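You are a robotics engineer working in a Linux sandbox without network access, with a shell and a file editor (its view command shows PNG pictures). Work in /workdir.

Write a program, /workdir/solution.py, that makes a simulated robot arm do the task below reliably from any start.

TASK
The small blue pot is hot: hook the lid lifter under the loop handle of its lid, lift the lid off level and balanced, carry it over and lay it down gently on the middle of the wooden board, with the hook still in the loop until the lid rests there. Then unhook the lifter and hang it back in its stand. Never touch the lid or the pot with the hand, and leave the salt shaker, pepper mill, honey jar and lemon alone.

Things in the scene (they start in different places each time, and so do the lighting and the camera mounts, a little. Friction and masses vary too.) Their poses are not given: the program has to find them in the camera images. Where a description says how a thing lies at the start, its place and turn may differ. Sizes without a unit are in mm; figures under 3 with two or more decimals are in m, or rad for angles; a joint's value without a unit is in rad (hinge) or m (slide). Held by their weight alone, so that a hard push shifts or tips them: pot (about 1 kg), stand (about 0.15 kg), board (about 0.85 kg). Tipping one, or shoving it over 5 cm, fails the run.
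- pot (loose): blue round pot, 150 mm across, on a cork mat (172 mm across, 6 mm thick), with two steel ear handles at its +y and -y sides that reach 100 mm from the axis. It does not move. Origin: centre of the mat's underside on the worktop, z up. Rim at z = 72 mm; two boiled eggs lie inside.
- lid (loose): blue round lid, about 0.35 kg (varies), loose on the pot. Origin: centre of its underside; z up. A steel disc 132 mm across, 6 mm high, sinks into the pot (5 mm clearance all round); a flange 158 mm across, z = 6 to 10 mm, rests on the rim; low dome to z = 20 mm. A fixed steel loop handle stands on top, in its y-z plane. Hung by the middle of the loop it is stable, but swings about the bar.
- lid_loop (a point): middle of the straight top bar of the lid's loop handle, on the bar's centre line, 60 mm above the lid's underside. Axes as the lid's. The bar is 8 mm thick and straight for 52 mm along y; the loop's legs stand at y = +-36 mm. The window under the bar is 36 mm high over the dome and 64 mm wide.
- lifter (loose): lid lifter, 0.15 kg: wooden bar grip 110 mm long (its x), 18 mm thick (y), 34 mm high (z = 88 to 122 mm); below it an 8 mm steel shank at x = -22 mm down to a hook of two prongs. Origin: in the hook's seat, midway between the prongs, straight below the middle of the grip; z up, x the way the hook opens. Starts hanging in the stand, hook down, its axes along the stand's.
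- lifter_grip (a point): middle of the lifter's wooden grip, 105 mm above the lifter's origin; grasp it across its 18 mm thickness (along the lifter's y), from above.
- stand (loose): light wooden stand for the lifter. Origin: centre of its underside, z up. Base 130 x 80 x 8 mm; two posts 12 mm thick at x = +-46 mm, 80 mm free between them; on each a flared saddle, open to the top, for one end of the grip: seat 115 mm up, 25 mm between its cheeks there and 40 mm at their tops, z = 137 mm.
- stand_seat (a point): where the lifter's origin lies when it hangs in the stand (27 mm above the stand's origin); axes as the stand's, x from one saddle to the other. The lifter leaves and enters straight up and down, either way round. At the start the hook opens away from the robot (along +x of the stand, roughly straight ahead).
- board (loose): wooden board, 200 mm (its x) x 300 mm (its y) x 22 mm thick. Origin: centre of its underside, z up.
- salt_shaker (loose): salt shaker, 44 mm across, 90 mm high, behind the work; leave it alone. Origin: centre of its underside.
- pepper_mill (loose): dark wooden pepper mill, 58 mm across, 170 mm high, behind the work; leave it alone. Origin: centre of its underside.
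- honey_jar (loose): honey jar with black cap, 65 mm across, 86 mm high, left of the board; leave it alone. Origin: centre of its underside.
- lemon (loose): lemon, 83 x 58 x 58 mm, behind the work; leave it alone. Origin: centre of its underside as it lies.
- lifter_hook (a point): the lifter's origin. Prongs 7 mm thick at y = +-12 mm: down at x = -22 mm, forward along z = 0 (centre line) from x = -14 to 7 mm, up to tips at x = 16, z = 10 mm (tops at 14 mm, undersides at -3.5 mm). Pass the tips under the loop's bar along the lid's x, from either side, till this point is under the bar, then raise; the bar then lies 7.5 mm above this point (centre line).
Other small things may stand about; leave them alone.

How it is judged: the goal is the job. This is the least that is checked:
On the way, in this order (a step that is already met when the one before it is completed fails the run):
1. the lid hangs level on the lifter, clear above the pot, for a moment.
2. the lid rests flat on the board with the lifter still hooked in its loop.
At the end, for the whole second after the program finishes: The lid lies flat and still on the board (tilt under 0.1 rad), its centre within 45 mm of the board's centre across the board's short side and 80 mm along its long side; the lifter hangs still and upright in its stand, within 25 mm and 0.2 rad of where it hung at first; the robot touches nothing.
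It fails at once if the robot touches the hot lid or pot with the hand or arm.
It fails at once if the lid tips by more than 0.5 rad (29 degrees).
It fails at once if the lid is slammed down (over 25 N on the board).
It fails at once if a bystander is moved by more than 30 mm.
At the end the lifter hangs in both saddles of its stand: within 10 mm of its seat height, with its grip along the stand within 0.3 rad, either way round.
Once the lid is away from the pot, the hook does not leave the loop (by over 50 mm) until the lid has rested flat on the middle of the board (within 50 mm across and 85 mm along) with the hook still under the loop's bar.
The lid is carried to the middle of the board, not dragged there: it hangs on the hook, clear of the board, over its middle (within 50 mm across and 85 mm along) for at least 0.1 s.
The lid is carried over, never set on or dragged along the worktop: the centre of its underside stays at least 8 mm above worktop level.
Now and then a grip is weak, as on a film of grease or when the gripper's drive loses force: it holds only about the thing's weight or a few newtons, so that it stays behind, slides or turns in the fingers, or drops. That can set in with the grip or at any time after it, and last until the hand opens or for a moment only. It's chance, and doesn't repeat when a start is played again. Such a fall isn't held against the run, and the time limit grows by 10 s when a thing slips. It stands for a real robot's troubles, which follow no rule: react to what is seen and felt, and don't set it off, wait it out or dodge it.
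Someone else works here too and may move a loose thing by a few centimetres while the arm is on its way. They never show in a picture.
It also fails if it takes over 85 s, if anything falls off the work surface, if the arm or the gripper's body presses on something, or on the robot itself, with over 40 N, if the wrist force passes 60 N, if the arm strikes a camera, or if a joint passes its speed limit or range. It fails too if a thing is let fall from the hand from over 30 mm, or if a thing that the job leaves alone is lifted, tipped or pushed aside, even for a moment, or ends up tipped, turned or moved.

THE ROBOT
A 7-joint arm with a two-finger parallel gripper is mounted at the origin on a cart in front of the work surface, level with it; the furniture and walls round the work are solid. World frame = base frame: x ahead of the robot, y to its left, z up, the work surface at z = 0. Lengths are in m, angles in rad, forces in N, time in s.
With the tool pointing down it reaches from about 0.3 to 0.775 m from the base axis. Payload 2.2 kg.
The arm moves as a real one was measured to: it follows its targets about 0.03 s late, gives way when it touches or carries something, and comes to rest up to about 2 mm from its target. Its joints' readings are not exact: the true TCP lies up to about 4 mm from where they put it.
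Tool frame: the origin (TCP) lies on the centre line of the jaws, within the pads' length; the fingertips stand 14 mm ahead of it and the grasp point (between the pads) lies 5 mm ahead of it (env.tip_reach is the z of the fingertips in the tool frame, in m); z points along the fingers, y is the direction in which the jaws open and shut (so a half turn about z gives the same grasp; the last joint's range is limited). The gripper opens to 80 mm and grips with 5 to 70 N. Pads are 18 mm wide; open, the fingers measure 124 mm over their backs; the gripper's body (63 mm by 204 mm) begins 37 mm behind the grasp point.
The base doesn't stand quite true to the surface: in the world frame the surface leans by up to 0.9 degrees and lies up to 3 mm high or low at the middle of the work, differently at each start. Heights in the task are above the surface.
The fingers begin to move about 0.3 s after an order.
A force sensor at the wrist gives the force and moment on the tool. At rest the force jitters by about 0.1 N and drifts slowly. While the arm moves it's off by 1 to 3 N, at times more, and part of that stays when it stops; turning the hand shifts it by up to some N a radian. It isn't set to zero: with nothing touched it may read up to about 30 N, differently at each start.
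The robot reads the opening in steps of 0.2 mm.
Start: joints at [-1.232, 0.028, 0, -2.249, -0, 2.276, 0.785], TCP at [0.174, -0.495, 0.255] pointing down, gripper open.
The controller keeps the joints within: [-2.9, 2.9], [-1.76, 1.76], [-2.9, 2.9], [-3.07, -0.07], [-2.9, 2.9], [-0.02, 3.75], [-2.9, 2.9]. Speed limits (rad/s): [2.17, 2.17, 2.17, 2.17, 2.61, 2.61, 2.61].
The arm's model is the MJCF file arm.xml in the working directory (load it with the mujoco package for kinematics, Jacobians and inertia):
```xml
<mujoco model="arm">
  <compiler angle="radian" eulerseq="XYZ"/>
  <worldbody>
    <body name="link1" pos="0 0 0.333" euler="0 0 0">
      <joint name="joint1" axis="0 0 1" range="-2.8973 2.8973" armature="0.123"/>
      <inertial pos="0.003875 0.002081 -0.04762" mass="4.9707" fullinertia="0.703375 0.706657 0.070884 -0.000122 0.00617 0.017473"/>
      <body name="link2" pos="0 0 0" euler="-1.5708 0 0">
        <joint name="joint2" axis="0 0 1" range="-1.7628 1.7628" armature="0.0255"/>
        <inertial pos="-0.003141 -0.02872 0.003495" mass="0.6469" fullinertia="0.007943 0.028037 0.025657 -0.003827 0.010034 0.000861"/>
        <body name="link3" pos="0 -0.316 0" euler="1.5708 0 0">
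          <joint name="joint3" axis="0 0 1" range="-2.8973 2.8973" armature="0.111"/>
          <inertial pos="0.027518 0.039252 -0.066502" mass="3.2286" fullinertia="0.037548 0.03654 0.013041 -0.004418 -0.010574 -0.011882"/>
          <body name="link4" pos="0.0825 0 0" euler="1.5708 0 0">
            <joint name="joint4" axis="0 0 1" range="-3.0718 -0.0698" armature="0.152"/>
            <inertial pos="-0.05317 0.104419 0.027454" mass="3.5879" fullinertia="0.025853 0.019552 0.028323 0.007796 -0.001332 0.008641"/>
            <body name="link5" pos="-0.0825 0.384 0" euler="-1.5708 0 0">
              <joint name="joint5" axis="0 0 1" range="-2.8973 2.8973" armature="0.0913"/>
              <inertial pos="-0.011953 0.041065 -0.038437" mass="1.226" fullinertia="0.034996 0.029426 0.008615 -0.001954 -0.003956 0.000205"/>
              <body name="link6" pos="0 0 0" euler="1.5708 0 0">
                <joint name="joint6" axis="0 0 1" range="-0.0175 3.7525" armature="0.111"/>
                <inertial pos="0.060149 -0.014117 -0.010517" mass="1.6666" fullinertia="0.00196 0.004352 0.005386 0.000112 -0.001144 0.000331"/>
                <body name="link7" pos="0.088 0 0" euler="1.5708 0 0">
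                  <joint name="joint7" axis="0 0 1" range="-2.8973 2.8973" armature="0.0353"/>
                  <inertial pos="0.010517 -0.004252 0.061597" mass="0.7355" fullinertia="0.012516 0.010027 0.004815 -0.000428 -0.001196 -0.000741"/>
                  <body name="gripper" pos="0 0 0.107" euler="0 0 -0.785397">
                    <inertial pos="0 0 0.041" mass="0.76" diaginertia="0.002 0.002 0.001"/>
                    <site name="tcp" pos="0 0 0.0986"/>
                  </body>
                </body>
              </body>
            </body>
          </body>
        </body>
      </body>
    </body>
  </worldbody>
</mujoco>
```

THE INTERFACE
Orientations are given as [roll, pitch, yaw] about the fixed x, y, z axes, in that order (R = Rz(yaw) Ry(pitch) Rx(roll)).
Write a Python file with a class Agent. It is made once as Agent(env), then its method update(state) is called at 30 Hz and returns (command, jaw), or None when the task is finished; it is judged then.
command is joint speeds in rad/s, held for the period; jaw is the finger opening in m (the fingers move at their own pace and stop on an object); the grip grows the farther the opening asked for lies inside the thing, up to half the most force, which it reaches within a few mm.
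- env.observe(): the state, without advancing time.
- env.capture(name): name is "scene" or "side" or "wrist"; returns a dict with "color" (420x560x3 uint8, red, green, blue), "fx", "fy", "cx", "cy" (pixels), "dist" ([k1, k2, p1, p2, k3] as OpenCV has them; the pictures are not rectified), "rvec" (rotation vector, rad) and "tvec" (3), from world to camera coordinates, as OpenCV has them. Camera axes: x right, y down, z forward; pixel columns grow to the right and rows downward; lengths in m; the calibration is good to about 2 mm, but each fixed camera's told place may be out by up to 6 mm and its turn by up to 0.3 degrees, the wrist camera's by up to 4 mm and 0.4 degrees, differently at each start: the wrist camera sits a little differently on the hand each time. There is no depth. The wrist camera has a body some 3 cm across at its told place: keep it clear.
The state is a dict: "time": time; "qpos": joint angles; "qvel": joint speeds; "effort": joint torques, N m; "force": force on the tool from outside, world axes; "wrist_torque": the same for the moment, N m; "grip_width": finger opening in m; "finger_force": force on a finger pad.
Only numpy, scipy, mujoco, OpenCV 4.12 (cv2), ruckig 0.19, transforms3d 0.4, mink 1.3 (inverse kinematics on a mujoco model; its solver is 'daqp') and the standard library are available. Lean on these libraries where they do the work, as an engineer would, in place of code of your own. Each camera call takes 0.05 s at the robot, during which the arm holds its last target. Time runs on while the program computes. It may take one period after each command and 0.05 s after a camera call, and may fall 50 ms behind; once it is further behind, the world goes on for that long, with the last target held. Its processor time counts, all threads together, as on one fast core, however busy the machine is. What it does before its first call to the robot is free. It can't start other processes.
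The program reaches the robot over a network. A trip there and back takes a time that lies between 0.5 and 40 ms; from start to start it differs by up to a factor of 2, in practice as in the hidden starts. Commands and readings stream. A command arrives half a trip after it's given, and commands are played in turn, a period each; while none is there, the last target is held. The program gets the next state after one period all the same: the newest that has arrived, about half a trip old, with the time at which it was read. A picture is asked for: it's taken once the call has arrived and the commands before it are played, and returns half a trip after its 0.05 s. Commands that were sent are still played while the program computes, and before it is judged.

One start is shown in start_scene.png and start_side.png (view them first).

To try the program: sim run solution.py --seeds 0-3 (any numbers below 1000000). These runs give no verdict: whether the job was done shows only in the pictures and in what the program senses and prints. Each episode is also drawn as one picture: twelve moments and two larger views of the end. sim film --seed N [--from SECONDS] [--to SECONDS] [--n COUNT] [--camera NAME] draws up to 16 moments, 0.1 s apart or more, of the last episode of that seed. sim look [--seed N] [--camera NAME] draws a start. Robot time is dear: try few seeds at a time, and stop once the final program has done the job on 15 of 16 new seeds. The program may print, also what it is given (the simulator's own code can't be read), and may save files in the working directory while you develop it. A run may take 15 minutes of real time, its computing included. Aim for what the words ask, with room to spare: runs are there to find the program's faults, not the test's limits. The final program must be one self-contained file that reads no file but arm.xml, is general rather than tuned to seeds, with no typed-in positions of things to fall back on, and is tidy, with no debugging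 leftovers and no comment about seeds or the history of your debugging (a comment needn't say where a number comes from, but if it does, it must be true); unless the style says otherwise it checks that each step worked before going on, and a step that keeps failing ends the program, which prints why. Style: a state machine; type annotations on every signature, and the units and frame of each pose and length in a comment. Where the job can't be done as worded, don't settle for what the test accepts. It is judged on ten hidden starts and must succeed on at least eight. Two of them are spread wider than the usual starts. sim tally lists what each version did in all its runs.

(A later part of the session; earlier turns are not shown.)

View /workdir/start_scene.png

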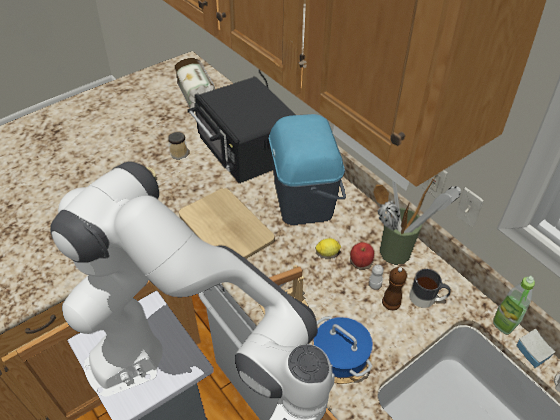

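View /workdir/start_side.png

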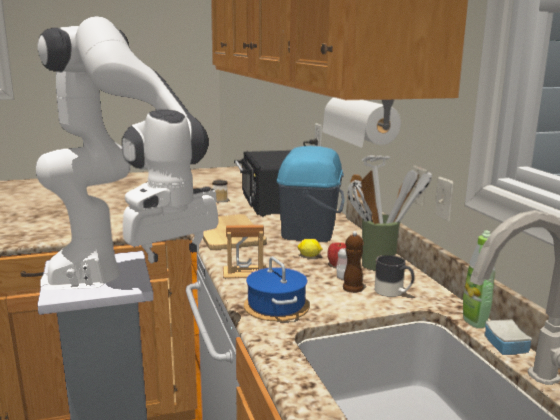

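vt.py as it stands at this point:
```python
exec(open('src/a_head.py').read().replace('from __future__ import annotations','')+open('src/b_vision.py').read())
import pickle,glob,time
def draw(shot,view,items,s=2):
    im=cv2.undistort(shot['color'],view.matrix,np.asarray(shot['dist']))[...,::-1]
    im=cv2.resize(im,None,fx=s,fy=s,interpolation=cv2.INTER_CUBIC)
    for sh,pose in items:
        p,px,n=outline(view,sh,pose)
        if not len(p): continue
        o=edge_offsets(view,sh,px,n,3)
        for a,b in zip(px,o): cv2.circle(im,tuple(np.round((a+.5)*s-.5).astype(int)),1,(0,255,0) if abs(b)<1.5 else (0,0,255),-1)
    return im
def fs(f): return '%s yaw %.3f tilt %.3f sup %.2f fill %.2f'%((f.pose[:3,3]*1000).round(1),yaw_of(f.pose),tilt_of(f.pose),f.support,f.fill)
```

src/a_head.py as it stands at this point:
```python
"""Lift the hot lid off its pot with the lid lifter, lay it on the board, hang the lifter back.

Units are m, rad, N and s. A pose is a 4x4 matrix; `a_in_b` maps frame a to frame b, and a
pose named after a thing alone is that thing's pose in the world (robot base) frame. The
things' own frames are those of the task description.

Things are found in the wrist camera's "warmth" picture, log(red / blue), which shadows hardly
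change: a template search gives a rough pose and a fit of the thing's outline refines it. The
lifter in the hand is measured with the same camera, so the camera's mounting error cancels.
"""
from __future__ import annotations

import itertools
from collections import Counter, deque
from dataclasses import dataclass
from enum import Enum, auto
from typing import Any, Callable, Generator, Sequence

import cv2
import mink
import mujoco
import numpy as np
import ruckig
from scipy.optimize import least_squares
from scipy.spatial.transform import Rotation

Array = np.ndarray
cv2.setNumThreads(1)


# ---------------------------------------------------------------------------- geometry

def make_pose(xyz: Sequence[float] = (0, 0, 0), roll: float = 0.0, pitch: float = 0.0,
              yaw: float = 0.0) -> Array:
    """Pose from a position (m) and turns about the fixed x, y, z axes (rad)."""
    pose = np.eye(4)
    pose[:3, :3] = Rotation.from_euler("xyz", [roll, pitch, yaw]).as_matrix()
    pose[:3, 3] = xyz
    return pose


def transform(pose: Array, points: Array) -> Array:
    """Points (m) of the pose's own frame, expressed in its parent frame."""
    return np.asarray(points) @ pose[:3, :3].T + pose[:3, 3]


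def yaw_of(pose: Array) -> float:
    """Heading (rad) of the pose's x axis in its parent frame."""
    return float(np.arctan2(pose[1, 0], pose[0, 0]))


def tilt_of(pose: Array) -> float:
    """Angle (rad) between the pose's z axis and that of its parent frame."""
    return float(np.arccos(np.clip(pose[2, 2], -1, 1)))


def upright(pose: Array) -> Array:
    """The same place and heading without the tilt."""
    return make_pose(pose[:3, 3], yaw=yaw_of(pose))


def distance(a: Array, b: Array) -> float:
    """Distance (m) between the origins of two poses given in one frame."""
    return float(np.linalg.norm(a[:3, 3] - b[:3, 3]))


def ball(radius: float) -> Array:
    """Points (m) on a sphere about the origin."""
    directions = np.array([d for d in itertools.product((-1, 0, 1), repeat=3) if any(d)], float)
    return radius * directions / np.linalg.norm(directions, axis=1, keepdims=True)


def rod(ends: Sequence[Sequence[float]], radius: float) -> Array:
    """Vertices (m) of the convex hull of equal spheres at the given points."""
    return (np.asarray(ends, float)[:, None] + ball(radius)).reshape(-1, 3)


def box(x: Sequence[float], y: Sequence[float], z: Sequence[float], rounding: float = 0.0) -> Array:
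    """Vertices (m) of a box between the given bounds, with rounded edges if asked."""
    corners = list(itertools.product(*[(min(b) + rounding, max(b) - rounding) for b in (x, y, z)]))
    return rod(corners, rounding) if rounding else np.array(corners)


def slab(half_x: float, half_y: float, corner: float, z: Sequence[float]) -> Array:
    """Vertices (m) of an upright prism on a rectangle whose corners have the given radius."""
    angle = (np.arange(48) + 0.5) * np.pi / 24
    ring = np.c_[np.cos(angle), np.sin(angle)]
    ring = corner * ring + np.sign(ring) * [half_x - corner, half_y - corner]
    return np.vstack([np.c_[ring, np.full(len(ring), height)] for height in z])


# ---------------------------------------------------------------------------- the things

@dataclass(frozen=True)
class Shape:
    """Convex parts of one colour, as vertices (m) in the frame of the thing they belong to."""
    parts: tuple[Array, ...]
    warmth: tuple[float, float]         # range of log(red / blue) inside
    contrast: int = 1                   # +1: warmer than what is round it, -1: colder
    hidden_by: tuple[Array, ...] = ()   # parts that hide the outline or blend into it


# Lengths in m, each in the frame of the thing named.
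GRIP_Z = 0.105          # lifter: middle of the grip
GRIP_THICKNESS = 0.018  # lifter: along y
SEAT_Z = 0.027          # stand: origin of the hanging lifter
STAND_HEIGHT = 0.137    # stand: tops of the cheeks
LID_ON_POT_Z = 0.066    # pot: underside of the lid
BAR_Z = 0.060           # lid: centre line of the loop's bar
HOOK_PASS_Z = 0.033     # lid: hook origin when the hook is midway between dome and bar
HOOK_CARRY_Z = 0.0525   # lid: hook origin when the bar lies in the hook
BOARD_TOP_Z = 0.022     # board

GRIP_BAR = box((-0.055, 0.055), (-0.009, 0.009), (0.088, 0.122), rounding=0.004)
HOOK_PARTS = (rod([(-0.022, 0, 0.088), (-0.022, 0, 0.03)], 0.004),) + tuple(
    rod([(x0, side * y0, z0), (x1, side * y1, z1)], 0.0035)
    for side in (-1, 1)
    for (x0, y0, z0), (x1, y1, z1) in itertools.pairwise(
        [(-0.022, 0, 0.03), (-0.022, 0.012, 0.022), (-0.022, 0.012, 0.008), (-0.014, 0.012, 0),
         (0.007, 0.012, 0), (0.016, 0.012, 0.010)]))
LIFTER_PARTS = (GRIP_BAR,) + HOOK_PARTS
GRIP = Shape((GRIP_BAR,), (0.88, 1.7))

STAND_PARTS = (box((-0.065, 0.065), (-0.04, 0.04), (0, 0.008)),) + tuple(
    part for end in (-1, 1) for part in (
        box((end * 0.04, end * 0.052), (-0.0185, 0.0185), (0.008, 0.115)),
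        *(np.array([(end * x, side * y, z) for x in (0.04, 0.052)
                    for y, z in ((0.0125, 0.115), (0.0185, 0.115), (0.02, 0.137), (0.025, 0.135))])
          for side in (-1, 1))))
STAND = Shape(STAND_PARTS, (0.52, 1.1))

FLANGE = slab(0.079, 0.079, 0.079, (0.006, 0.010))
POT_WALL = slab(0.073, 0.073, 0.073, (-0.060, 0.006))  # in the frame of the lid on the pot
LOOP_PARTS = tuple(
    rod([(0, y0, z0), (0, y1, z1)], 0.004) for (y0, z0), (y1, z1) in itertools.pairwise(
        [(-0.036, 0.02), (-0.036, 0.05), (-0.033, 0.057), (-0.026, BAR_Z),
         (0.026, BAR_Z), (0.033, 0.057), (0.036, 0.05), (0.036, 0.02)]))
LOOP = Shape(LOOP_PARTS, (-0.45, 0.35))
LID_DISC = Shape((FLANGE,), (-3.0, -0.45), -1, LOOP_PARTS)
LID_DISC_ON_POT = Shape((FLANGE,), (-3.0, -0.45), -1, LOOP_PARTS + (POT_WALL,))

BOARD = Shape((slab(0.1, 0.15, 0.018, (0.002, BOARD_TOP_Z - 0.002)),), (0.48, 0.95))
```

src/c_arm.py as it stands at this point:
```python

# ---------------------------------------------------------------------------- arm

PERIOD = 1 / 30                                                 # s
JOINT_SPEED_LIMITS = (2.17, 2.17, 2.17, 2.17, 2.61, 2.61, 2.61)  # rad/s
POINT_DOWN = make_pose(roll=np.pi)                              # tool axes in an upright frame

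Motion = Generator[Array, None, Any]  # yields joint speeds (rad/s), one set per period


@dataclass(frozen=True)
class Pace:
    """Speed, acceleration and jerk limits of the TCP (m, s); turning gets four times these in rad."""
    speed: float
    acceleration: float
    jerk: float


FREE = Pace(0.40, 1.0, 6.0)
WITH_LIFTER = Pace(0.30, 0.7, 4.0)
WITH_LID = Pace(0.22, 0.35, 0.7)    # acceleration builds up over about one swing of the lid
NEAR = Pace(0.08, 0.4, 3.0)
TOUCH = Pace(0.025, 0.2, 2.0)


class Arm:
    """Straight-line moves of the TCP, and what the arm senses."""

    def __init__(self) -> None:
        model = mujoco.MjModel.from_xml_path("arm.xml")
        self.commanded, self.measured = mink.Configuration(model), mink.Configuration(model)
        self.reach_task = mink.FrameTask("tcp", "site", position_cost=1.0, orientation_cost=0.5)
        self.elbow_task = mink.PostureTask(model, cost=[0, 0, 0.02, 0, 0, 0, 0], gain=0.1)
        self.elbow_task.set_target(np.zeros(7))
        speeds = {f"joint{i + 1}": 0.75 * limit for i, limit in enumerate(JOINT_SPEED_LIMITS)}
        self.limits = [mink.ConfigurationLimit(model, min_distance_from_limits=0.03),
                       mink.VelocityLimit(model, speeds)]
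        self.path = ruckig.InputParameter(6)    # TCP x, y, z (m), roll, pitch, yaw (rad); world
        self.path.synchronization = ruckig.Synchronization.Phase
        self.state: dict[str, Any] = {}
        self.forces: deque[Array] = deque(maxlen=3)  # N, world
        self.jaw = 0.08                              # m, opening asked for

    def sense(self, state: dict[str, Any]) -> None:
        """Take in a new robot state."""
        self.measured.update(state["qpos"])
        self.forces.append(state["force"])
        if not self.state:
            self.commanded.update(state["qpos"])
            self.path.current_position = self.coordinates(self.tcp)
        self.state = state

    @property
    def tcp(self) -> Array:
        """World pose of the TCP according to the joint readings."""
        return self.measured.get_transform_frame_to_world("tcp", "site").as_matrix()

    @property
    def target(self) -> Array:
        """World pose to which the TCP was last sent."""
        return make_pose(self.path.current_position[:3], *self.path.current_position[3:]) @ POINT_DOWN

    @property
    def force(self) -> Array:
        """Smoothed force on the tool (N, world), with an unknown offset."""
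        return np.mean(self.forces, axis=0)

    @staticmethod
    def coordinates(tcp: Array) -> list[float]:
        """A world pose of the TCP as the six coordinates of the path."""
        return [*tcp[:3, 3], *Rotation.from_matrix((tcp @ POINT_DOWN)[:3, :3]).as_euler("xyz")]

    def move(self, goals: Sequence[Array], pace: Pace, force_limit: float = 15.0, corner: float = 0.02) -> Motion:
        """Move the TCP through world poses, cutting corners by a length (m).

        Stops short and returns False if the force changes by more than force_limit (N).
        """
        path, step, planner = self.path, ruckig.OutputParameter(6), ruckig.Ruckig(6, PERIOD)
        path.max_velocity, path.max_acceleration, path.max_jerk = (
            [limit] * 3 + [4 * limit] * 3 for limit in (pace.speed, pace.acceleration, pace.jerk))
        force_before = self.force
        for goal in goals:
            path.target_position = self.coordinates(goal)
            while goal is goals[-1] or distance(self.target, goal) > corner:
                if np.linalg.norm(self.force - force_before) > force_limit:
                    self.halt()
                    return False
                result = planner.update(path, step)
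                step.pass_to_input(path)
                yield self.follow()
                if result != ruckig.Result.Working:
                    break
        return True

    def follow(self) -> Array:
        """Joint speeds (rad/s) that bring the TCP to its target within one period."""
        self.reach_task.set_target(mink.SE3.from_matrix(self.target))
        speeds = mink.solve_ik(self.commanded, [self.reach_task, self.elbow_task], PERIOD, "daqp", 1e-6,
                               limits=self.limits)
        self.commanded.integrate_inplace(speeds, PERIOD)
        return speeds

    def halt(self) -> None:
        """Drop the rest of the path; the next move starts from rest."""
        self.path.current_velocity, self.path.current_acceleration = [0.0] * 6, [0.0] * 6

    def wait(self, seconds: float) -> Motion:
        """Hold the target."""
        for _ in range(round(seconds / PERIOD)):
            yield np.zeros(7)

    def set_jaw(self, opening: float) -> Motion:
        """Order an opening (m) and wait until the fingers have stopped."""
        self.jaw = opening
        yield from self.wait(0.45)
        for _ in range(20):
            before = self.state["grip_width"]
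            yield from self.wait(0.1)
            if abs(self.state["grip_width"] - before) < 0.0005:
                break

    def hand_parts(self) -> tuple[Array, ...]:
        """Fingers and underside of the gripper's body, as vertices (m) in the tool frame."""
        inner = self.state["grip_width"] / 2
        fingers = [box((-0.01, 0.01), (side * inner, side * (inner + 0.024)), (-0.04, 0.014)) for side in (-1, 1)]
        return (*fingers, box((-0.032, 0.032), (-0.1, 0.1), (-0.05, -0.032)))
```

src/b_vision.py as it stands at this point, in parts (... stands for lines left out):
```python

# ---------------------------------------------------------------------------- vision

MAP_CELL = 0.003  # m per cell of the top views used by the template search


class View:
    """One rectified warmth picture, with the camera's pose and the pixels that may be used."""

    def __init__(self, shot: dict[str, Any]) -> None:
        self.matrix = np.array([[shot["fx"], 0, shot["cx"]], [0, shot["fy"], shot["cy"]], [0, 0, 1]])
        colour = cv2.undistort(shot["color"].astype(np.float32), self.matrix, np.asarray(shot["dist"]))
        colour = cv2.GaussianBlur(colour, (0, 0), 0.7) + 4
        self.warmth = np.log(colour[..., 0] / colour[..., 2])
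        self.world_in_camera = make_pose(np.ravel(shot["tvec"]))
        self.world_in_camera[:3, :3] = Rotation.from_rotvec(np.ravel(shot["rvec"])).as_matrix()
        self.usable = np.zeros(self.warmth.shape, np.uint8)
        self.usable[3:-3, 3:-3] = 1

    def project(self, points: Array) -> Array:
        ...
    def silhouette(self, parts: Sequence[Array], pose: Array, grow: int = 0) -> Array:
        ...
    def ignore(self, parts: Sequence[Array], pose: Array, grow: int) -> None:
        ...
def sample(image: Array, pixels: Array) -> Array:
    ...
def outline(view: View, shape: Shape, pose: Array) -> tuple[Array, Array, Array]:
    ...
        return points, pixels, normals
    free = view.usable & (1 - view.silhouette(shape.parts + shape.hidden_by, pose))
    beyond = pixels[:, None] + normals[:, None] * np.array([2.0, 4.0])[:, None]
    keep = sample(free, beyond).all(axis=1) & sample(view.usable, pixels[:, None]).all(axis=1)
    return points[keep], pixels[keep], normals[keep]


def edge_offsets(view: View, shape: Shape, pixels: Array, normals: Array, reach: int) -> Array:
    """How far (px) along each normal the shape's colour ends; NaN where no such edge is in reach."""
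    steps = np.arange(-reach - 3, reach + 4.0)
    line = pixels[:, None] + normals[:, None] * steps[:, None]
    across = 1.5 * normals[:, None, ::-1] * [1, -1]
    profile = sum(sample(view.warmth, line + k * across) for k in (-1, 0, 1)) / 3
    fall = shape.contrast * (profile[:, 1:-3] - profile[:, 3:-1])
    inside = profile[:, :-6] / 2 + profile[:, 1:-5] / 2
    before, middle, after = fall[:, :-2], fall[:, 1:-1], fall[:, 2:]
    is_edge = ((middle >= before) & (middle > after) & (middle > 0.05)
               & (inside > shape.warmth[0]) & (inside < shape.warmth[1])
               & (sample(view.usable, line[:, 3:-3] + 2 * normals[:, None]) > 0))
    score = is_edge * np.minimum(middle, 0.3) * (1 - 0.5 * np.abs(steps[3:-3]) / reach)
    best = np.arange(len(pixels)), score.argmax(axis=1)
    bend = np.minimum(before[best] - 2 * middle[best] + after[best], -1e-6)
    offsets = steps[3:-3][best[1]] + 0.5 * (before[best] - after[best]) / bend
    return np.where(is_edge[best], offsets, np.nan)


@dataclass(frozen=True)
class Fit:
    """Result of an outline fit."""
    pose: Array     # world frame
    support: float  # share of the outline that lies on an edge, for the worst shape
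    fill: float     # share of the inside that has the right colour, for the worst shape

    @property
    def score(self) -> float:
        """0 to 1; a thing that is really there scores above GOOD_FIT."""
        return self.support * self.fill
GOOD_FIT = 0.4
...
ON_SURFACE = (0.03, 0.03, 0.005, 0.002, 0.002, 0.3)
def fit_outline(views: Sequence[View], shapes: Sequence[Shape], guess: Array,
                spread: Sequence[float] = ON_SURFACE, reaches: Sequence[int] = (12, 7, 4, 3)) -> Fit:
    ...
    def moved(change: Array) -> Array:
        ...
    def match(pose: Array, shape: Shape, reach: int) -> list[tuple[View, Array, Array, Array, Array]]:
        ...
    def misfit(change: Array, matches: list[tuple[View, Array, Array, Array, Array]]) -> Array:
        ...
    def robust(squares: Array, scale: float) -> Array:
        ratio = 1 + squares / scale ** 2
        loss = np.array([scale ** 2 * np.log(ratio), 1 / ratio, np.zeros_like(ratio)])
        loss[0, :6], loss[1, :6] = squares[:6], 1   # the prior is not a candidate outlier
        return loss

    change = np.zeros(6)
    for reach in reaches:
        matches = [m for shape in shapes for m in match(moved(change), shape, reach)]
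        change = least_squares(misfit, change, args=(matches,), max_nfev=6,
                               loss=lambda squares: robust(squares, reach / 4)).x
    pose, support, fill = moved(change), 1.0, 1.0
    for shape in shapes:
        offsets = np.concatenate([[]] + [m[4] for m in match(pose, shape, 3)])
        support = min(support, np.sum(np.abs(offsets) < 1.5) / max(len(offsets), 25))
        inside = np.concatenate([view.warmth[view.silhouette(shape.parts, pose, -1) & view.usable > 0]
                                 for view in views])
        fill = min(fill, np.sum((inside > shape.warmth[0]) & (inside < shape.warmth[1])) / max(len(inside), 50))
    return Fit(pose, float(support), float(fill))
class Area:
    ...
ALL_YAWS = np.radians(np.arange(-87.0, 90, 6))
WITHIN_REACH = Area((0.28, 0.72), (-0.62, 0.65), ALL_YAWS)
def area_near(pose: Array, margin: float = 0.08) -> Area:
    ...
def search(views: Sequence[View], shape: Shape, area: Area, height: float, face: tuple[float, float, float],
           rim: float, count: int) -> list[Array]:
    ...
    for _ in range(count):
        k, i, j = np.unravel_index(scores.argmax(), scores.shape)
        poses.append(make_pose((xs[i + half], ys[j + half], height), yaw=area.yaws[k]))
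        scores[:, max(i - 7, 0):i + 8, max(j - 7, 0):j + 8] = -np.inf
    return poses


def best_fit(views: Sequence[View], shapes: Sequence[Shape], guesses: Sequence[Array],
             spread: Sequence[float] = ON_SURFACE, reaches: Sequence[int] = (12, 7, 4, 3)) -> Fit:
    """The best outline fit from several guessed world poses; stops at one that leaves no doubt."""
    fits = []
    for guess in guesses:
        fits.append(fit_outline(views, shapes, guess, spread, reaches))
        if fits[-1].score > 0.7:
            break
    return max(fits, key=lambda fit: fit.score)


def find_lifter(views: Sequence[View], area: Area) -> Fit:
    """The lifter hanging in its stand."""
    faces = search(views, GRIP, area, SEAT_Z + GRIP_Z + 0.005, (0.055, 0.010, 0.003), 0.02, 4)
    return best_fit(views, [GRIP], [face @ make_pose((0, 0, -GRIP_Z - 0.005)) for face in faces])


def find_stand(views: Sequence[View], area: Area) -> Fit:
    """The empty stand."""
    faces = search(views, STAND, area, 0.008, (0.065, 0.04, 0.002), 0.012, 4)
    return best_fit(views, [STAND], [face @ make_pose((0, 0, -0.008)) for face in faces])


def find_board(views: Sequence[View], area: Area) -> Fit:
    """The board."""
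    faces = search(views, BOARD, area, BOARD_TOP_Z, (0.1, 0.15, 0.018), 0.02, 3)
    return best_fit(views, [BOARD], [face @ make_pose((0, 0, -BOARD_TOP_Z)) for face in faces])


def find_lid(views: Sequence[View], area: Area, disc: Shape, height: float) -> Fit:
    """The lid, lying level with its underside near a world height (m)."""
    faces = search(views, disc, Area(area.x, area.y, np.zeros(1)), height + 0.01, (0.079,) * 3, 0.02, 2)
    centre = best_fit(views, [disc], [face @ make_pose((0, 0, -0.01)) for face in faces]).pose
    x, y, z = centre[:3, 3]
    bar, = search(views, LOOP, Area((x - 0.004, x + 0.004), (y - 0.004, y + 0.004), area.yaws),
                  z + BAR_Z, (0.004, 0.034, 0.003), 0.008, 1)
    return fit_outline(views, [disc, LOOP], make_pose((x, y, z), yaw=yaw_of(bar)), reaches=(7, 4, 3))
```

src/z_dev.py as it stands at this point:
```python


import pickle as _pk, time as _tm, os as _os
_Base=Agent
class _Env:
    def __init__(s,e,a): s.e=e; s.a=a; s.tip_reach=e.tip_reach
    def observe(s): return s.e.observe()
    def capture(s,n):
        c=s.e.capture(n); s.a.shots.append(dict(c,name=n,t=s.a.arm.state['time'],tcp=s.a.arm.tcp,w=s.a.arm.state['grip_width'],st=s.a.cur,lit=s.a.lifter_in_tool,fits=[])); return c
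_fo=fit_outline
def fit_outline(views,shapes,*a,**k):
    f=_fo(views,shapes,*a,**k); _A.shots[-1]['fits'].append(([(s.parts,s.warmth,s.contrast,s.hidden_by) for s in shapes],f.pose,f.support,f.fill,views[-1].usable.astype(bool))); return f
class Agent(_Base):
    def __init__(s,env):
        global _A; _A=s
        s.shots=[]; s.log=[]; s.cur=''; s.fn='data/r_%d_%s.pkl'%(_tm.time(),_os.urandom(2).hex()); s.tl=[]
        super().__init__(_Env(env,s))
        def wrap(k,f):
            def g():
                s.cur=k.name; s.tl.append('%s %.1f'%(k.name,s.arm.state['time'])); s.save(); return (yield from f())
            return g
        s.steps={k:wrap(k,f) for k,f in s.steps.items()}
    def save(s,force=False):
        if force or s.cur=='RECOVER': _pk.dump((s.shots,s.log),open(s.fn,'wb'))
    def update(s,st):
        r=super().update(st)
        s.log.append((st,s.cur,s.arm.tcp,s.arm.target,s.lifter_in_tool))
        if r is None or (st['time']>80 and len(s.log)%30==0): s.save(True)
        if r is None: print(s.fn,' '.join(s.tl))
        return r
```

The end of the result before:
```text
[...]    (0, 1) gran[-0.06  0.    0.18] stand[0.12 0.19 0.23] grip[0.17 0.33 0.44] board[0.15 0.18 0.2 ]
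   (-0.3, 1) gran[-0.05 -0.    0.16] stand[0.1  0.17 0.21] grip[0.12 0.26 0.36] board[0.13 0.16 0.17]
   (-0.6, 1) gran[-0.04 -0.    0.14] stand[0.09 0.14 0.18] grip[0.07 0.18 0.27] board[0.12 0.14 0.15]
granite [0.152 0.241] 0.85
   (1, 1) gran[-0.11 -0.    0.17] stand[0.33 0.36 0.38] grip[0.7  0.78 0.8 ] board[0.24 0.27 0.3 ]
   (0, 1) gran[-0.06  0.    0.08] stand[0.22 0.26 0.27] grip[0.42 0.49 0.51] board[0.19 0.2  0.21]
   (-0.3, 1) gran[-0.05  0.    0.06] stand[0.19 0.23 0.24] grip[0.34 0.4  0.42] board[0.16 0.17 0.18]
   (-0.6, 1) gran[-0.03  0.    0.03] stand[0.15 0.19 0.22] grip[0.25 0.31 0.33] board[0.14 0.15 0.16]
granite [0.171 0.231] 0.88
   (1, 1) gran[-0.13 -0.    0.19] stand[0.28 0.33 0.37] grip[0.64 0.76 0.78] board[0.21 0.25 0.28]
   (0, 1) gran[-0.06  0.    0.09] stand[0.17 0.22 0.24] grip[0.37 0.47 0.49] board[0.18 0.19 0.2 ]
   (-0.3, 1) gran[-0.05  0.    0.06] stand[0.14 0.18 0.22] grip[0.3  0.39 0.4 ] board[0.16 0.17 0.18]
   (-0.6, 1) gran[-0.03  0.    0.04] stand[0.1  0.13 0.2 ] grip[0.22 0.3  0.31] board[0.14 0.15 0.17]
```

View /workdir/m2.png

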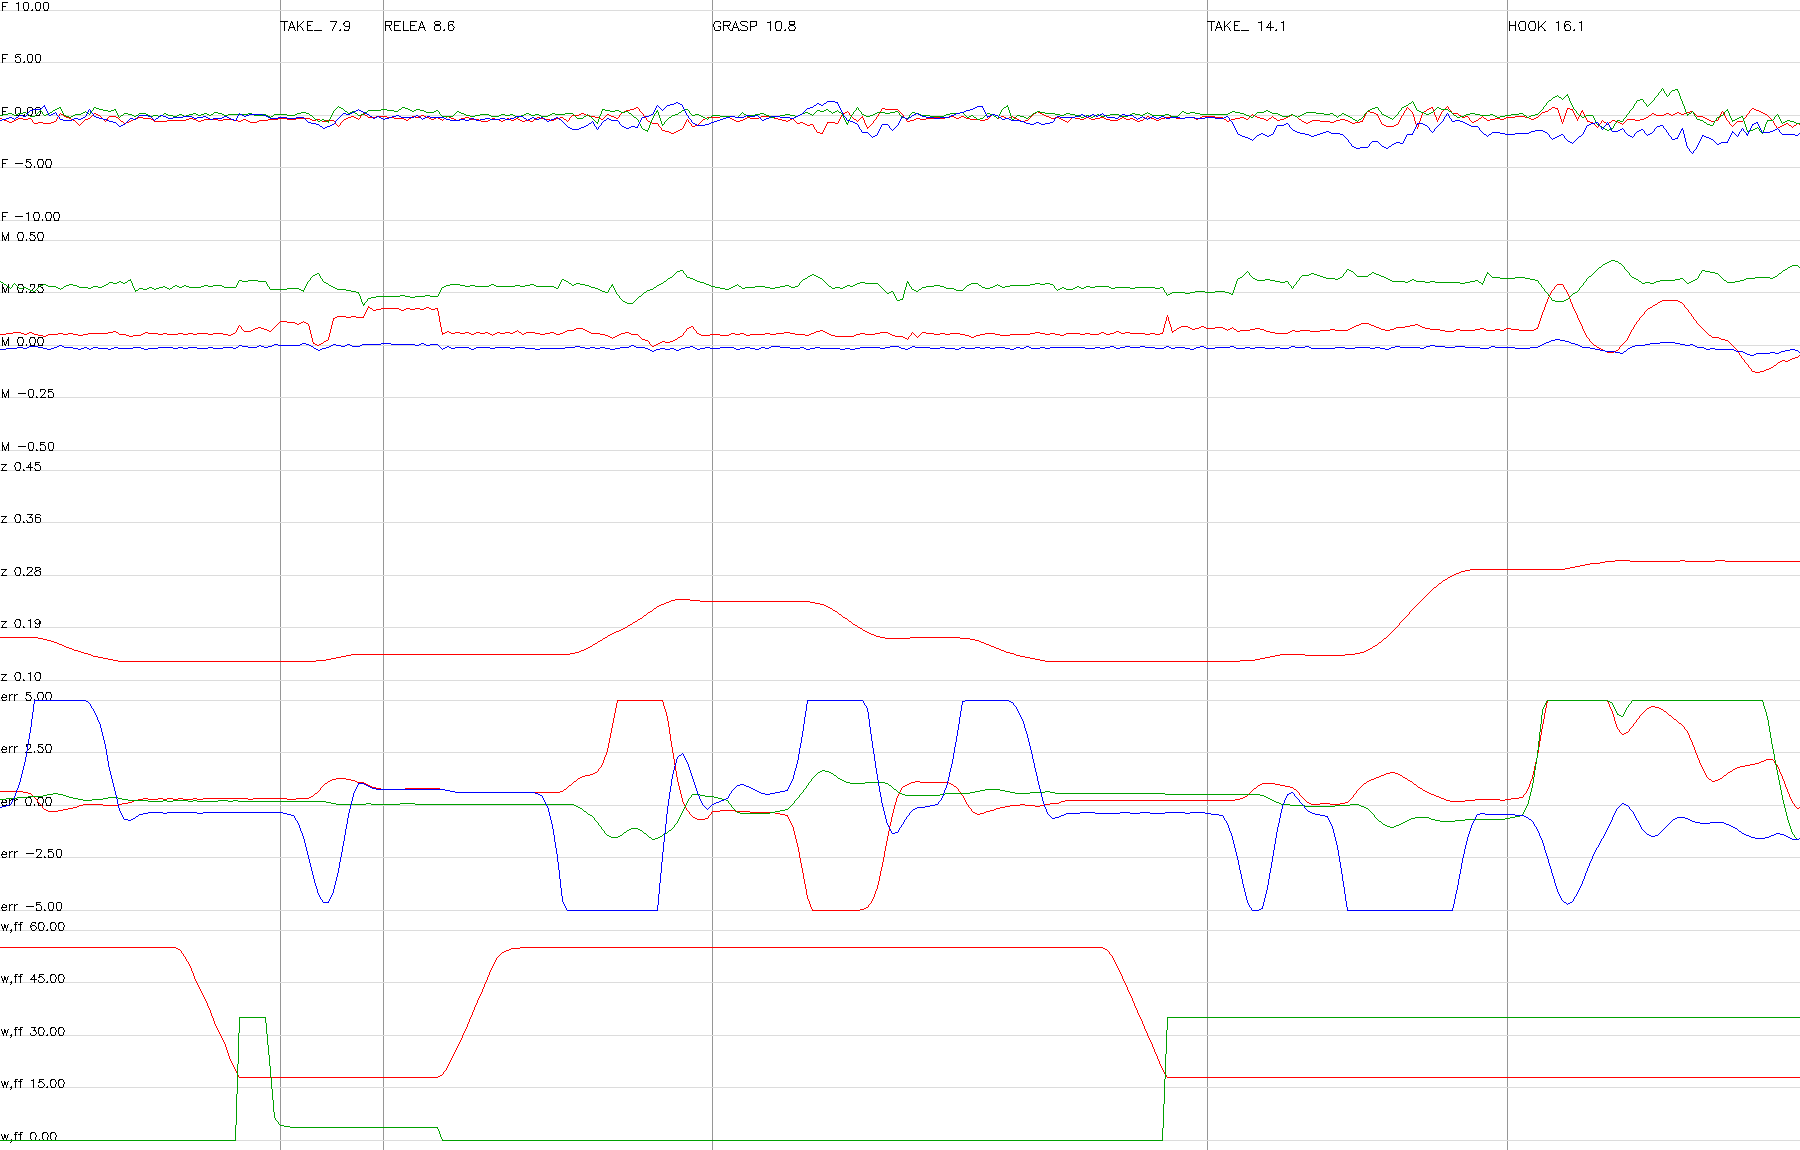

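```bash
cd /workdir; python - <<'E'
import re
s=open('src/a_head.py').read()
s=s.replace('''Things are found in the wrist camera's "warmth" picture, log(red / blue), which shadows hardly
change: a template search gives a rough pose and a fit of the thing's outline refines it. The
lifter in the hand is measured with the same camera, so the camera's mounting error cancels.''','''Things are found in the wrist camera's pictures by colour ratios, which shadows hardly change:
a template search gives a rough pose and a fit of the thing's outline refines it. The lifter in
the hand is measured with the same camera, so most of the camera's mounting error cancels.''')
s=s.replace('''@dataclass(frozen=True)
class Shape:
    """Convex parts of one colour, as vertices (m) in the frame of the thing they belong to."""
    parts: tuple[Array, ...]
    warmth: tuple[float, float]         # range of log(red / blue) inside
    contrast: int = 1                   # +1: warmer than what is round it, -1: colder
    hidden_by''','''@dataclass(frozen=True)
class Colour:
    """A material, as a range on one of a view's colour maps."""
    name: str       # of the map
    low: float
    high: float
    step: float     # least difference from its surroundings; negative if it is the lower

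    def covers(self, values: Array) -> Array:
        """Which values of the map could be this material."""
        return (values > self.low) & (values < self.high)


DARK_WOOD = Colour("warmth", 0.82, 1.55, 0.06)
PALE_WOOD = Colour("yellow", 0.08, 0.55, 0.03)
BLUE = Colour("warmth", -3.0, -0.35, -0.1)
STEEL = Colour("warmth", -0.35, 0.3, 0.1)


@dataclass(frozen=True)
class Shape:
    """Convex parts of one colour, as vertices (m) in the frame of the thing they belong to."""
    parts: tuple[Array, ...]
    colour: Colour
    hidden_by''')
s=s.replace("(0.88, 1.7))","DARK_WOOD)").replace("(0.52, 1.1))","PALE_WOOD)").replace("(0.48, 0.95))","PALE_WOOD)").replace("(-3.0, -0.45), -1,","BLUE,")
s=s.replace("LOOP = Shape(LOOP_PARTS, (-0.45, 0.35))","""LOOP_FEET = tuple(slab(0.009, 0.009, 0.009, (0.016, 0.022)) + (0, y, 0) for y in (-0.036, 0.036))
LOOP = Shape(LOOP_PARTS[1:-1], STEEL, LOOP_PARTS + LOOP_FEET)""")
open('src/a_head.py','w').write(s)

s=open('src/b_vision.py').read()
s=s.replace('One rectified warmth picture,','Colour maps of one rectified picture,')
s=s.replace('''        colour = cv2.undistort(shot["color"].astype(np.float32), self.matrix, np.asarray(shot["dist"]))
        colour = cv2.GaussianBlur(colour, (0, 0), 0.7) + 4
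        self.warmth = np.log(colour[..., 0] / colour[..., 2])
''','''        rectified = cv2.undistort(shot["color"].astype(np.float32), self.matrix, np.asarray(shot["dist"]))
        self.rgb = cv2.GaussianBlur(rectified, (0, 0), 0.7)
        red, green, blue = cv2.split(np.log(self.rgb + 4))
        # Yellow is taken relative to the worktop, which cancels the colour of the light.
        yellow = (green - blue) - 0.3 * (red - green)
        worktop = yellow[::4, ::4][np.abs(yellow[::4, ::4] - 0.2) < 0.1]
        self.maps = {"warmth": red - blue, "yellow": yellow - float(np.median(np.append(worktop, 0.2)))}
''').replace("np.zeros(self.warmth.shape, np.uint8)","np.zeros(red.shape, np.uint8)")
a=s.index("def edge_offsets"); b=s.index("@dataclass(frozen=True)\nclass Fit")
s=s[:a]+'''def edge_offsets(view: View, shape: Shape, pixels: Array, normals: Array, reach: int) -> Array:
    """How far (px) along each normal the shape's colour ends; NaN where no such edge is in reach."""
    def profiles(image: Array, steps: Array) -> Array:
        line = pixels[:, None] + normals[:, None] * steps[..., None]
        across = 1.5 * normals[:, None, ::-1] * [1, -1]
        return sum(sample(image, line + k * across) for k in (-1, 0, 1)) / 3

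    steps = np.arange(-reach - 3, reach + 4.0)
    profile = profiles(view.maps[shape.colour.name], steps)
    fall = (profile[:, 1:-3] - profile[:, 3:-1]) / shape.colour.step
    before, middle, after = fall[:, :-2], fall[:, 1:-1], fall[:, 2:]
    is_edge = ((middle >= before) & (middle > after) & (middle > 1)
               & shape.colour.covers((profile[:, :-6] + profile[:, 1:-5]) / 2)
               & (sample(view.usable, pixels[:, None] + normals[:, None] * steps[5:-1, None]) > 0))
    best = (is_edge * np.minimum(middle, 4) * (1 - 0.5 * np.abs(steps[3:-3]) / reach)).argmax(axis=1)
    rough = steps[3:-3][best]
    # Ratios pull a blurred edge towards its darker side; the mix of the plain colours does not.
    rgb = profiles(view.rgb, rough[:, None] + np.arange(-3.0, 4))
    contrast = rgb[:, :1] - rgb[:, -1:]
    share = ((rgb - rgb[:, -1:]) * contrast).sum(axis=2) / ((contrast ** 2).sum(axis=2) + 1)
    fine = np.clip(np.clip(share, 0, 1).sum(axis=1) - 3.5, -1.5, 1.5)
    return np.where(is_edge.any(axis=1), rough + fine, np.nan)


'''+s[b:]
s=s.replace('''        inside = np.concatenate([view.warmth[view.silhouette(shape.parts, pose, -1) & view.usable > 0]
                                 for view in views])
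        fill = min(fill, np.sum((inside > shape.warmth[0]) & (inside < shape.warmth[1])) / max(len(inside), 50))
''','''        inside = np.concatenate([view.maps[shape.colour.name][view.silhouette(shape.parts, pose, -1) & view.usable > 0]
                                 for view in views])
        fill = min(fill, shape.colour.covers(inside).sum() / max(len(inside), 50))
''')
s=s[:s.index("@dataclass(frozen=True)\nclass Area")]+'''def best_fit(views: Sequence[View], shapes: Sequence[Shape], guesses: Sequence[Array],
             spread: Sequence[float] = ON_SURFACE, reaches: Sequence[int] = (12, 7, 4, 3)) -> Fit:
    """The best outline fit from several guessed world poses; stops at one that leaves no doubt."""
    fits = []
    for guess in guesses:
        fits.append(fit_outline(views, shapes, guess, spread, reaches))
        if fits[-1].score > 0.7:
            break
    return max(fits, key=lambda fit: fit.score)


@dataclass(frozen=True)
class Area:
    """Places to try for a thing's origin: world x and y of a grid (m), and headings (rad)."""
    xs: Array
    ys: Array
    yaws: Array


WITHIN_REACH = Area(np.arange(0.3, 0.72, MAP_CELL), np.arange(-0.62, 0.65, MAP_CELL), np.radians(np.arange(-87, 90, 6)))


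def area_near(pose: Array, margin: float = 0.08, yaws: Array | None = None) -> Area:
    """Where a thing last seen at a world pose may have been moved to, up to a margin (m)."""
    shifts = np.arange(-margin, margin + MAP_CELL / 2, MAP_CELL)
    return Area(pose[0, 3] + shifts, pose[1, 3] + shifts,
                yaw_of(pose) + np.linspace(-0.6, 0.6, 13) if yaws is None else yaws)


@dataclass(frozen=True)
class Face:
    """A level, rounded rectangle of one colour over a thing's origin; lengths in m, in the thing's frame."""
    colour: Colour
    z: float
    half_x: float
    half_y: float
    corner: float
    rim: float      # width of the band round it that should have another colour


def face_scores(views: Sequence[View], face: Face, area: Area, origin_z: float) -> Array:
    """How well the face shows for each heading, x and y of the area, the thing being at world z (m)."""
    half = int((np.hypot(face.half_x, face.half_y) + face.rim) / MAP_CELL) + 1
    xs, ys = (grid[0] + np.arange(-half, len(grid) + half) * MAP_CELL for grid in (area.xs, area.ys))
    cells = np.stack(np.meshgrid(xs, ys, [origin_z + face.z], indexing="ij"), axis=-1).reshape(-1, 3)
    votes, seen = np.zeros((2, len(xs), len(ys)), np.float32)
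    for view in views:
        pixels = view.project(cells).reshape(len(xs), len(ys), 2)
        usable = sample(view.usable, pixels)
        votes += usable * np.where(face.colour.covers(sample(view.maps[face.colour.name], pixels)), 1, -1)
        seen += usable
    votes /= np.maximum(seen, 1)
    dx, dy = np.mgrid[-half:half + 1, -half:half + 1] * MAP_CELL
    scores = []
    for yaw in area.yaws:
        along, across = np.cos(yaw) * dx + np.sin(yaw) * dy, np.cos(yaw) * dy - np.sin(yaw) * dx
        beyond = np.hypot(np.maximum(np.abs(along) - face.half_x + face.corner, 0),
                          np.maximum(np.abs(across) - face.half_y + face.corner, 0)) - face.corner
        inner, outer = beyond <= 0, (beyond > 0) & (beyond < face.rim)
        scores.append(cv2.filter2D(votes, -1, inner / inner.sum() - 0.7 * outer / outer.sum()))
    return np.array(scores)[:, half:-half, half:-half]


def search(views: Sequence[View], faces: Sequence[Face], area: Area, origin_z: float, count: int) -> list[Array]:
    """Rough world poses, best first, of a thing with these faces and its origin at world z (m)."""
    scores, poses = sum(face_scores(views, face, area, origin_z) for face in faces), []
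    for _ in range(count):
        k, i, j = np.unravel_index(scores.argmax(), scores.shape)
        poses.append(make_pose((area.xs[i], area.ys[j], origin_z), yaw=area.yaws[k]))
        scores[:, max(i - 4, 0):i + 5, max(j - 4, 0):j + 5] = -np.inf
    return poses


def find_lifter(views: Sequence[View], area: Area) -> Fit:
    """The lifter hanging in its stand."""
    faces = [Face(DARK_WOOD, GRIP_Z + 0.005, 0.055, 0.010, 0.003, 0.02),
             Face(PALE_WOOD, 0.008 - SEAT_Z, 0.065, 0.04, 0.002, 0.012)]
    return best_fit(views, [GRIP], search(views, faces, area, SEAT_Z, 3))


def find_stand(views: Sequence[View], area: Area) -> Fit:
    """The empty stand."""
    return best_fit(views, [STAND], search(views, [Face(PALE_WOOD, 0.008, 0.065, 0.04, 0.002, 0.012)], area, 0.0, 4))


def find_board(views: Sequence[View], area: Area) -> Fit:
    """The board."""
    top = Face(PALE_WOOD, BOARD_TOP_Z, 0.1, 0.15, 0.018, 0.02)
    return best_fit(views, [BOARD], search(views, [top], area, 0.0, 3))


def find_lid(views: Sequence[View], area: Area, disc: Shape, origin_z: float) -> Fit:
    """The lid, lying level with its underside near world z (m): first its disc, then the heading of its loop."""
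    flange = Face(BLUE, 0.01, 0.079, 0.079, 0.079, 0.02)
    centre = best_fit(views, [disc], search(views, [flange], Area(area.xs, area.ys, np.zeros(1)), origin_z, 2)).pose
    bar = Face(STEEL, BAR_Z, 0.004, 0.034, 0.003, 0.008)
    turned, = search(views, [bar], area_near(centre, MAP_CELL, area.yaws), centre[2, 3], 1)
    return fit_outline(views, [disc, LOOP], make_pose(centre[:3, 3], yaw=yaw_of(turned)), reaches=(7, 4, 3))

'''
open('src/b_vision.py','w').write(s)
E
sed -i 's/(s.parts,s.warmth,s.contrast,s.hidden_by)/(s.parts,tuple(vars(s.colour).values()),s.hidden_by)/' src/z_dev.py
sed -i 's/s=Shape(\*s)/s=Shape(s[0],Colour(*s[1]),s[2])/; s/sh\[0\]\[2\]<0/sh[0][1][3]<0/' rep.py
cat > t4.py <<'E'
from vt import *
import sys
exec(open('src/c_arm.py').read())
class A: pass
def mk(c,hand=True):
    v=View(c); a=A(); a.state={'grip_width':c.get('w',.08)}
    tcp=c['tcp']
    if isinstance(tcp,tuple): T=np.eye(4);T[:3,3],T[:3,:3]=tcp;tcp=T
    if hand:
        v.ignore(Arm.hand_parts(a),tcp,16)
        if c.get('lit') is not None: v.ignore(LIFTER_PARTS,tcp@c['lit'],5)
    return v
sets=[(f,pickle.load(open(f,'rb'))[0]) for f in sorted(glob.glob(sys.argv[1]))]
if len(sys.argv)>2: sets+=[(f,pickle.load(open(f,'rb'))[0][3:5]) for f in sorted(glob.glob('data/sv_*'))]
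for f,S in sets:
    V=[mk(c) for c in S[:2]]; print(f); t=time.time()
    L=find_lifter(V,WITHIN_REACH);D=find_lid(V,WITHIN_REACH,LID_DISC_ON_POT,LID_ON_POT_Z);B=find_board(V,WITHIN_REACH)
    print('  L',fs(L),'\n  D',fs(D),'\n  B',fs(B),time.time()-t); hp=[]
    for c in S[2:]:
        st=c['st']; v=mk(c)
        if c['lit'] is not None:
            g=fit_outline([mk(c,False)],[Shape((GRIP_BAR-(0,0,GRIP_Z),),DARK_WOOD)],c['tcp']@c['lit']@make_pose((0,0,GRIP_Z)),(0.005, 0.003, 0.01, 0.0005, 0.1, 0.003), (30, 15, 7, 3))
            r=np.linalg.inv(c['tcp']@POINT_DOWN)@g.pose; hp.append('%.3f/%.1f'%(-np.arcsin(r[2,0]),r[2,3]*1000))
        if st=='HOOK': print('     lid',fs(find_lid([v],area_near(D.pose),LID_DISC_ON_POT,D.pose[2,3])))
        if st=='HANG': print('     stand',fs(find_stand([v],area_near(L.pose))))
        if st=='LAY_DOWN':
            v.ignore([FLANGE],upright(c['tcp']@c['lit'])@make_pose((0,0,-HOOK_CARRY_Z)),12); print('     board',fs(find_board([v],area_near(B.pose))))
        if st in('GRASP','RELEASE') and c['lit'] is None: print('     lifter',fs(find_lifter([v],area_near(L.pose))))
    print('    ',*hp)
E
OMP_NUM_THREADS=1 python t4.py 'data/r_*' sv
```

```text
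data/r_1799217360688.pkl
  L [ 531.6 -299.4   24.4] yaw 0.304 tilt 0.000 sup 0.76 fill 0.99 
  D [ 466.3 -118.    60.3] yaw -0.091 tilt 0.002 sup 0.95 fill 0.94 
  B [467.  335.4   0.7] yaw -0.108 tilt 0.000 sup 0.92 fill 1.00 0.509150505065918
     lifter [ 530.8 -301.4   24. ] yaw 0.308 tilt 0.000 sup 0.87 fill 0.97
     lifter [ 530.6 -302.3   23.4] yaw 0.308 tilt 0.000 sup 0.90 fill 0.99
     lid [ 465.9 -120.3   60.6] yaw -0.099 tilt 0.003 sup 0.98 fill 0.93
     lid [ 465.  -121.9   62.4] yaw -0.099 tilt 0.005 sup 0.93 fill 0.92
     board [467.5 332.2   0.6] yaw -0.111 tilt 0.000 sup 0.94 fill 0.99
     board [467.9 330.4   1.1] yaw -0.113 tilt 0.001 sup 0.82 fill 0.99
     board [467.8 329.6   1.2] yaw -0.113 tilt 0.001 sup 0.83 fill 0.99
     stand [ 530.9 -299.1   -5.7] yaw 0.303 tilt 0.004 sup 0.85 fill 0.97
     stand [ 530.4 -299.2   -6.7] yaw 0.306 tilt 0.000 sup 0.98 fill 0.99
     lifter [ 531.5 -297.7   23.7] yaw 0.312 tilt 0.000 sup 0.83 fill 0.97
     0.143/-3.5 0.143/-3.5 0.144/-3.9 0.147/-3.7 0.149/-3.7 0.146/-3.7 0.146/-3.7 0.147/-3.7 0.146/-3.7 0.145/-3.7 0.146/-3.6 0.141/-3.8 0.144/-4.0
data/r_1799217425044.pkl
  L [ 454.9 -357.1   26. ] yaw -0.375 tilt 0.000 sup 0.57 fill 0.88 
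  D [528.  -47.8  61.5] yaw -0.385 tilt 0.005 sup 0.84 fill 0.93 
  B [465.6 378.7  -6.2] yaw 0.054 tilt 0.000 sup 0.84 fill 1.00 0.5209763050079346
     lifter [ 533.9 -398.1   27. ] yaw -0.275 tilt 0.000 sup 0.00 fill 0.00
     lifter [ 533.9 -278.1   27. ] yaw -0.975 tilt 0.000 sup 0.00 fill 0.00
     lifter [ 485.9 -278.1   27. ] yaw -0.975 tilt 0.000 sup 0.00 fill 0.00
     lifter [ 374.9 -437.1   27. ] yaw -0.975 tilt 0.000 sup 0.00 fill 0.00
    
data/r_1799217425106.pkl
  L [ 429.5 -380.4   16.2] yaw -0.633 tilt 0.000 sup 0.97 fill 0.98 
  D [492.8  27.4  51.9] yaw -0.355 tilt 0.003 sup 0.79 fill 0.93 
  B [474.9 362.4  -6.8] yaw -0.038 tilt 0.001 sup 0.97 fill 1.00 0.5138199329376221
     lifter [ 428.4 -379.3   17.5] yaw -0.639 tilt 0.000 sup 0.82 fill 0.98
     lifter [ 428.1 -379.1   18.1] yaw -0.643 tilt 0.000 sup 0.87 fill 0.99
     lid [491.6  28.9  56.9] yaw -0.386 tilt 0.003 sup 0.96 fill 0.93
     lid [491.3  28.1  58. ] yaw -0.384 tilt 0.005 sup 0.96 fill 0.92
     board [471.4 357.6  -1.7] yaw -0.042 tilt 0.000 sup 0.84 fill 0.99
     board [472.6 357.4  -3.5] yaw -0.044 tilt 0.000 sup 0.80 fill 1.00
     board [490.  348.1  -3.6] yaw -0.040 tilt 0.001 sup 0.90 fill 1.00
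     stand [ 430.  -377.7  -13.3] yaw -0.642 tilt 0.002 sup 0.75 fill 1.00
     stand [ 427.7 -377.6   -4.4] yaw -0.636 tilt 0.000 sup 0.89 fill 0.99
     lifter [ 430.8 -378.2   17.5] yaw -0.639 tilt 0.000 sup 0.89 fill 0.99
     0.168/-1.7 0.174/-1.7 0.143/-2.2 0.155/-2.0 0.151/-2.0 0.150/-2.2 0.150/-2.2 0.150/-2.2 0.151/-2.2 0.153/-2.2 0.151/-2.1 0.152/-2.4 0.144/-2.1
data/r_1799217425117.pkl
  L [528.6  40.   24.1] yaw -0.184 tilt 0.000 sup 0.84 fill 0.94 
  D [ 502.5 -245.    55.9] yaw 0.013 tilt 0.001 sup 0.91 fill 0.95 
  B [448.8 325.5  -3.5] yaw -0.124 tilt 0.001 sup 0.82 fill 1.00 0.4942760467529297
     lifter [530.1  37.   22.2] yaw -0.190 tilt 0.003 sup 0.90 fill 0.98
     lifter [530.   36.1  23.9] yaw -0.192 tilt 0.000 sup 0.87 fill 0.98
     lifter [530.1  36.7  22. ] yaw -0.192 tilt 0.000 sup 0.93 fill 0.98
     lifter [530.   36.8  22. ] yaw -0.192 tilt 0.000 sup 0.92 fill 0.98
     lifter [529.7  36.4  24.1] yaw -0.193 tilt 0.000 sup 0.89 fill 0.98
     lid [ 501.5 -245.9   56.7] yaw 0.013 tilt 0.005 sup 1.00 fill 0.93
     lid [ 500.8 -247.    57.1] yaw 0.009 tilt 0.006 sup 0.97 fill 0.92
     board [448.9 324.2  -5.6] yaw -0.116 tilt 0.000 sup 0.93 fill 0.99
     board [436.9 343.9  -5.6] yaw -0.116 tilt 0.001 sup 0.84 fill 1.00
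     board [437.5 343.2  -6. ] yaw -0.118 tilt 0.001 sup 0.79 fill 1.00
     stand [531.2  39.8  -8.9] yaw -0.192 tilt 0.003 sup 0.79 fill 0.99
     stand [530.4  38.9  -6.5] yaw -0.189 tilt 0.000 sup 0.87 fill 0.99
     lifter [532.7  40.4  22.2] yaw -0.186 tilt 0.000 sup 0.94 fill 0.98
     0.141/-3.8 0.132/-15.5 0.128/-4.5 0.137/-4.4 0.132/-4.6 0.141/-4.6 0.143/-4.6 0.141/-4.5 0.142/-4.6 0.142/-4.6 0.142/-4.6 0.143/-4.5 0.142/-4.6 0.161/-4.4 0.133/-4.6
data/r_1799217450567.pkl
  L [457.8  39.5  24.4] yaw -0.408 tilt 0.000 sup 0.87 fill 0.97 
  D [ 502.3 -284.3   51.4] yaw -0.220 tilt 0.002 sup 0.97 fill 0.95 
  B [452.4 385.8  -1.7] yaw 0.012 tilt 0.000 sup 0.87 fill 1.00 0.49066853523254395
     lifter [457.2  36.1  21. ] yaw -0.408 tilt 0.001 sup 0.84 fill 0.98
     lifter [456.9  35.3  20.9] yaw -0.404 tilt 0.000 sup 0.88 fill 0.99
     lid [ 500.3 -285.4   51.8] yaw -0.229 tilt 0.002 sup 0.98 fill 0.93
     lid [ 499.2 -286.2   53.2] yaw -0.227 tilt 0.004 sup 0.93 fill 0.92
     board [450.1 381.4  -4.8] yaw 0.000 tilt 0.000 sup 0.89 fill 1.00
     board [451.  380.1  -3.4] yaw 0.005 tilt 0.000 sup 0.82 fill 1.00
     board [451.  380.1  -3.3] yaw 0.006 tilt 0.000 sup 0.82 fill 1.00
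     board [451.  380.1  -3.4] yaw 0.005 tilt 0.000 sup 0.80 fill 1.00
     board [451.  380.1  -3.4] yaw 0.005 tilt 0.000 sup 0.83 fill 1.00
     0.168/-2.7 0.160/-2.9 0.129/-2.8 0.151/-2.9 0.153/-2.9 0.154/-3.0 0.152/-3.0 0.152/-2.8 0.154/-2.7 0.150/-2.9 0.155/-2.7 0.155/-2.7
data/r_1799217460542.pkl
  L [ 487.6 -320.4   24.9] yaw -0.217 tilt 0.000 sup 0.63 fill 0.99 
  D [ 484.  -148.9   65.4] yaw -0.481 tilt 0.003 sup 0.83 fill 0.93 
  B [442.3 373.4   3.7] yaw 0.027 tilt 0.000 sup 0.79 fill 1.00 0.5300514698028564
     lifter [ 485.5 -320.6   29.4] yaw -0.222 tilt 0.000 sup 0.82 fill 0.98
     lifter [ 485.4 -321.4   29.3] yaw -0.214 tilt 0.000 sup 0.92 fill 0.99
     lid [ 483.3 -149.4   64.3] yaw -0.486 tilt 0.007 sup 1.00 fill 0.93
     lid [ 483.4 -149.4   64.2] yaw -0.486 tilt 0.007 sup 0.97 fill 0.93
     lid [ 482.7 -150.7   66.1] yaw -0.492 tilt 0.011 sup 0.99 fill 0.92
     board [442.4 369.3   1.2] yaw 0.027 tilt 0.000 sup 0.91 fill 1.00
     board [443.4 367.6   2.9] yaw 0.029 tilt 0.001 sup 0.85 fill 1.00
     board [443.4 367.2   3. ] yaw 0.027 tilt 0.002 sup 0.80 fill 1.00
     stand [ 4.861e+02 -3.192e+02 -3.000e-01] yaw -0.225 tilt 0.001 sup 0.79 fill 0.98
     stand [ 486.2 -319.3   -0.6] yaw -0.224 tilt 0.001 sup 0.78 fill 0.98
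     stand [ 486.  -319.3    0. ] yaw -0.224 tilt 0.001 sup 0.77 fill 0.98
     stand [ 4.860e+02 -3.193e+02 -3.000e-01] yaw -0.225 tilt 0.001 sup 0.78 fill 0.98
     0.134/-2.9 0.157/-2.5 0.129/-5.3 0.144/-5.6 0.141/-5.6 0.152/-5.5 0.151/-5.6 0.151/-5.5 0.156/-5.4 0.154/-5.4 0.155/-5.3 0.153/-5.4 0.137/-5.3 0.135/-5.3 0.135/-5.2 0.135/-5.2
data/sv_1799216790650.pkl
  L [ 531.9 -298.9   20.4] yaw 0.300 tilt 0.000 sup 0.89 fill 0.97 
  D [ 466.5 -118.9   62. ] yaw -0.096 tilt 0.002 sup 0.99 fill 0.94 
  B [468.  331.2   2.8] yaw -0.111 tilt 0.000 sup 0.89 fill 0.99 0.5044872760772705
    
data/sv_1799216792316.pkl
  L [515.1  -7.9  25.5] yaw 0.361 tilt 0.000 sup 0.81 fill 0.94 
  D [ 454.5 -276.1   60.2] yaw 0.427 tilt 0.003 sup 0.84 fill 0.94 
  B [ 4.610e+02  2.628e+02 -4.000e-01] yaw -0.006 tilt 0.000 sup 0.76 fill 0.99 0.5196559429168701
    
data/sv_1799216793350.pkl
  L [ 429.5 -380.1   16.7] yaw -0.631 tilt 0.000 sup 0.90 fill 0.99 
  D [494.1  29.4  55.5] yaw -0.360 tilt 0.001 sup 0.84 fill 0.94 
  B [477.3 360.5  -7.4] yaw -0.041 tilt 0.000 sup 0.89 fill 0.99 0.5197253227233887
    
data/sv_1799216794596.pkl
  L [ 560.4 -378.1   20.2] yaw -0.464 tilt 0.000 sup 0.75 fill 0.99 
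  D [451.3  79.1  53.1] yaw -0.247 tilt 0.001 sup 0.92 fill 0.95 
  B [426.3 393.1 -10. ] yaw 0.116 tilt 0.000 sup 0.95 fill 0.99 0.49979519844055176
```

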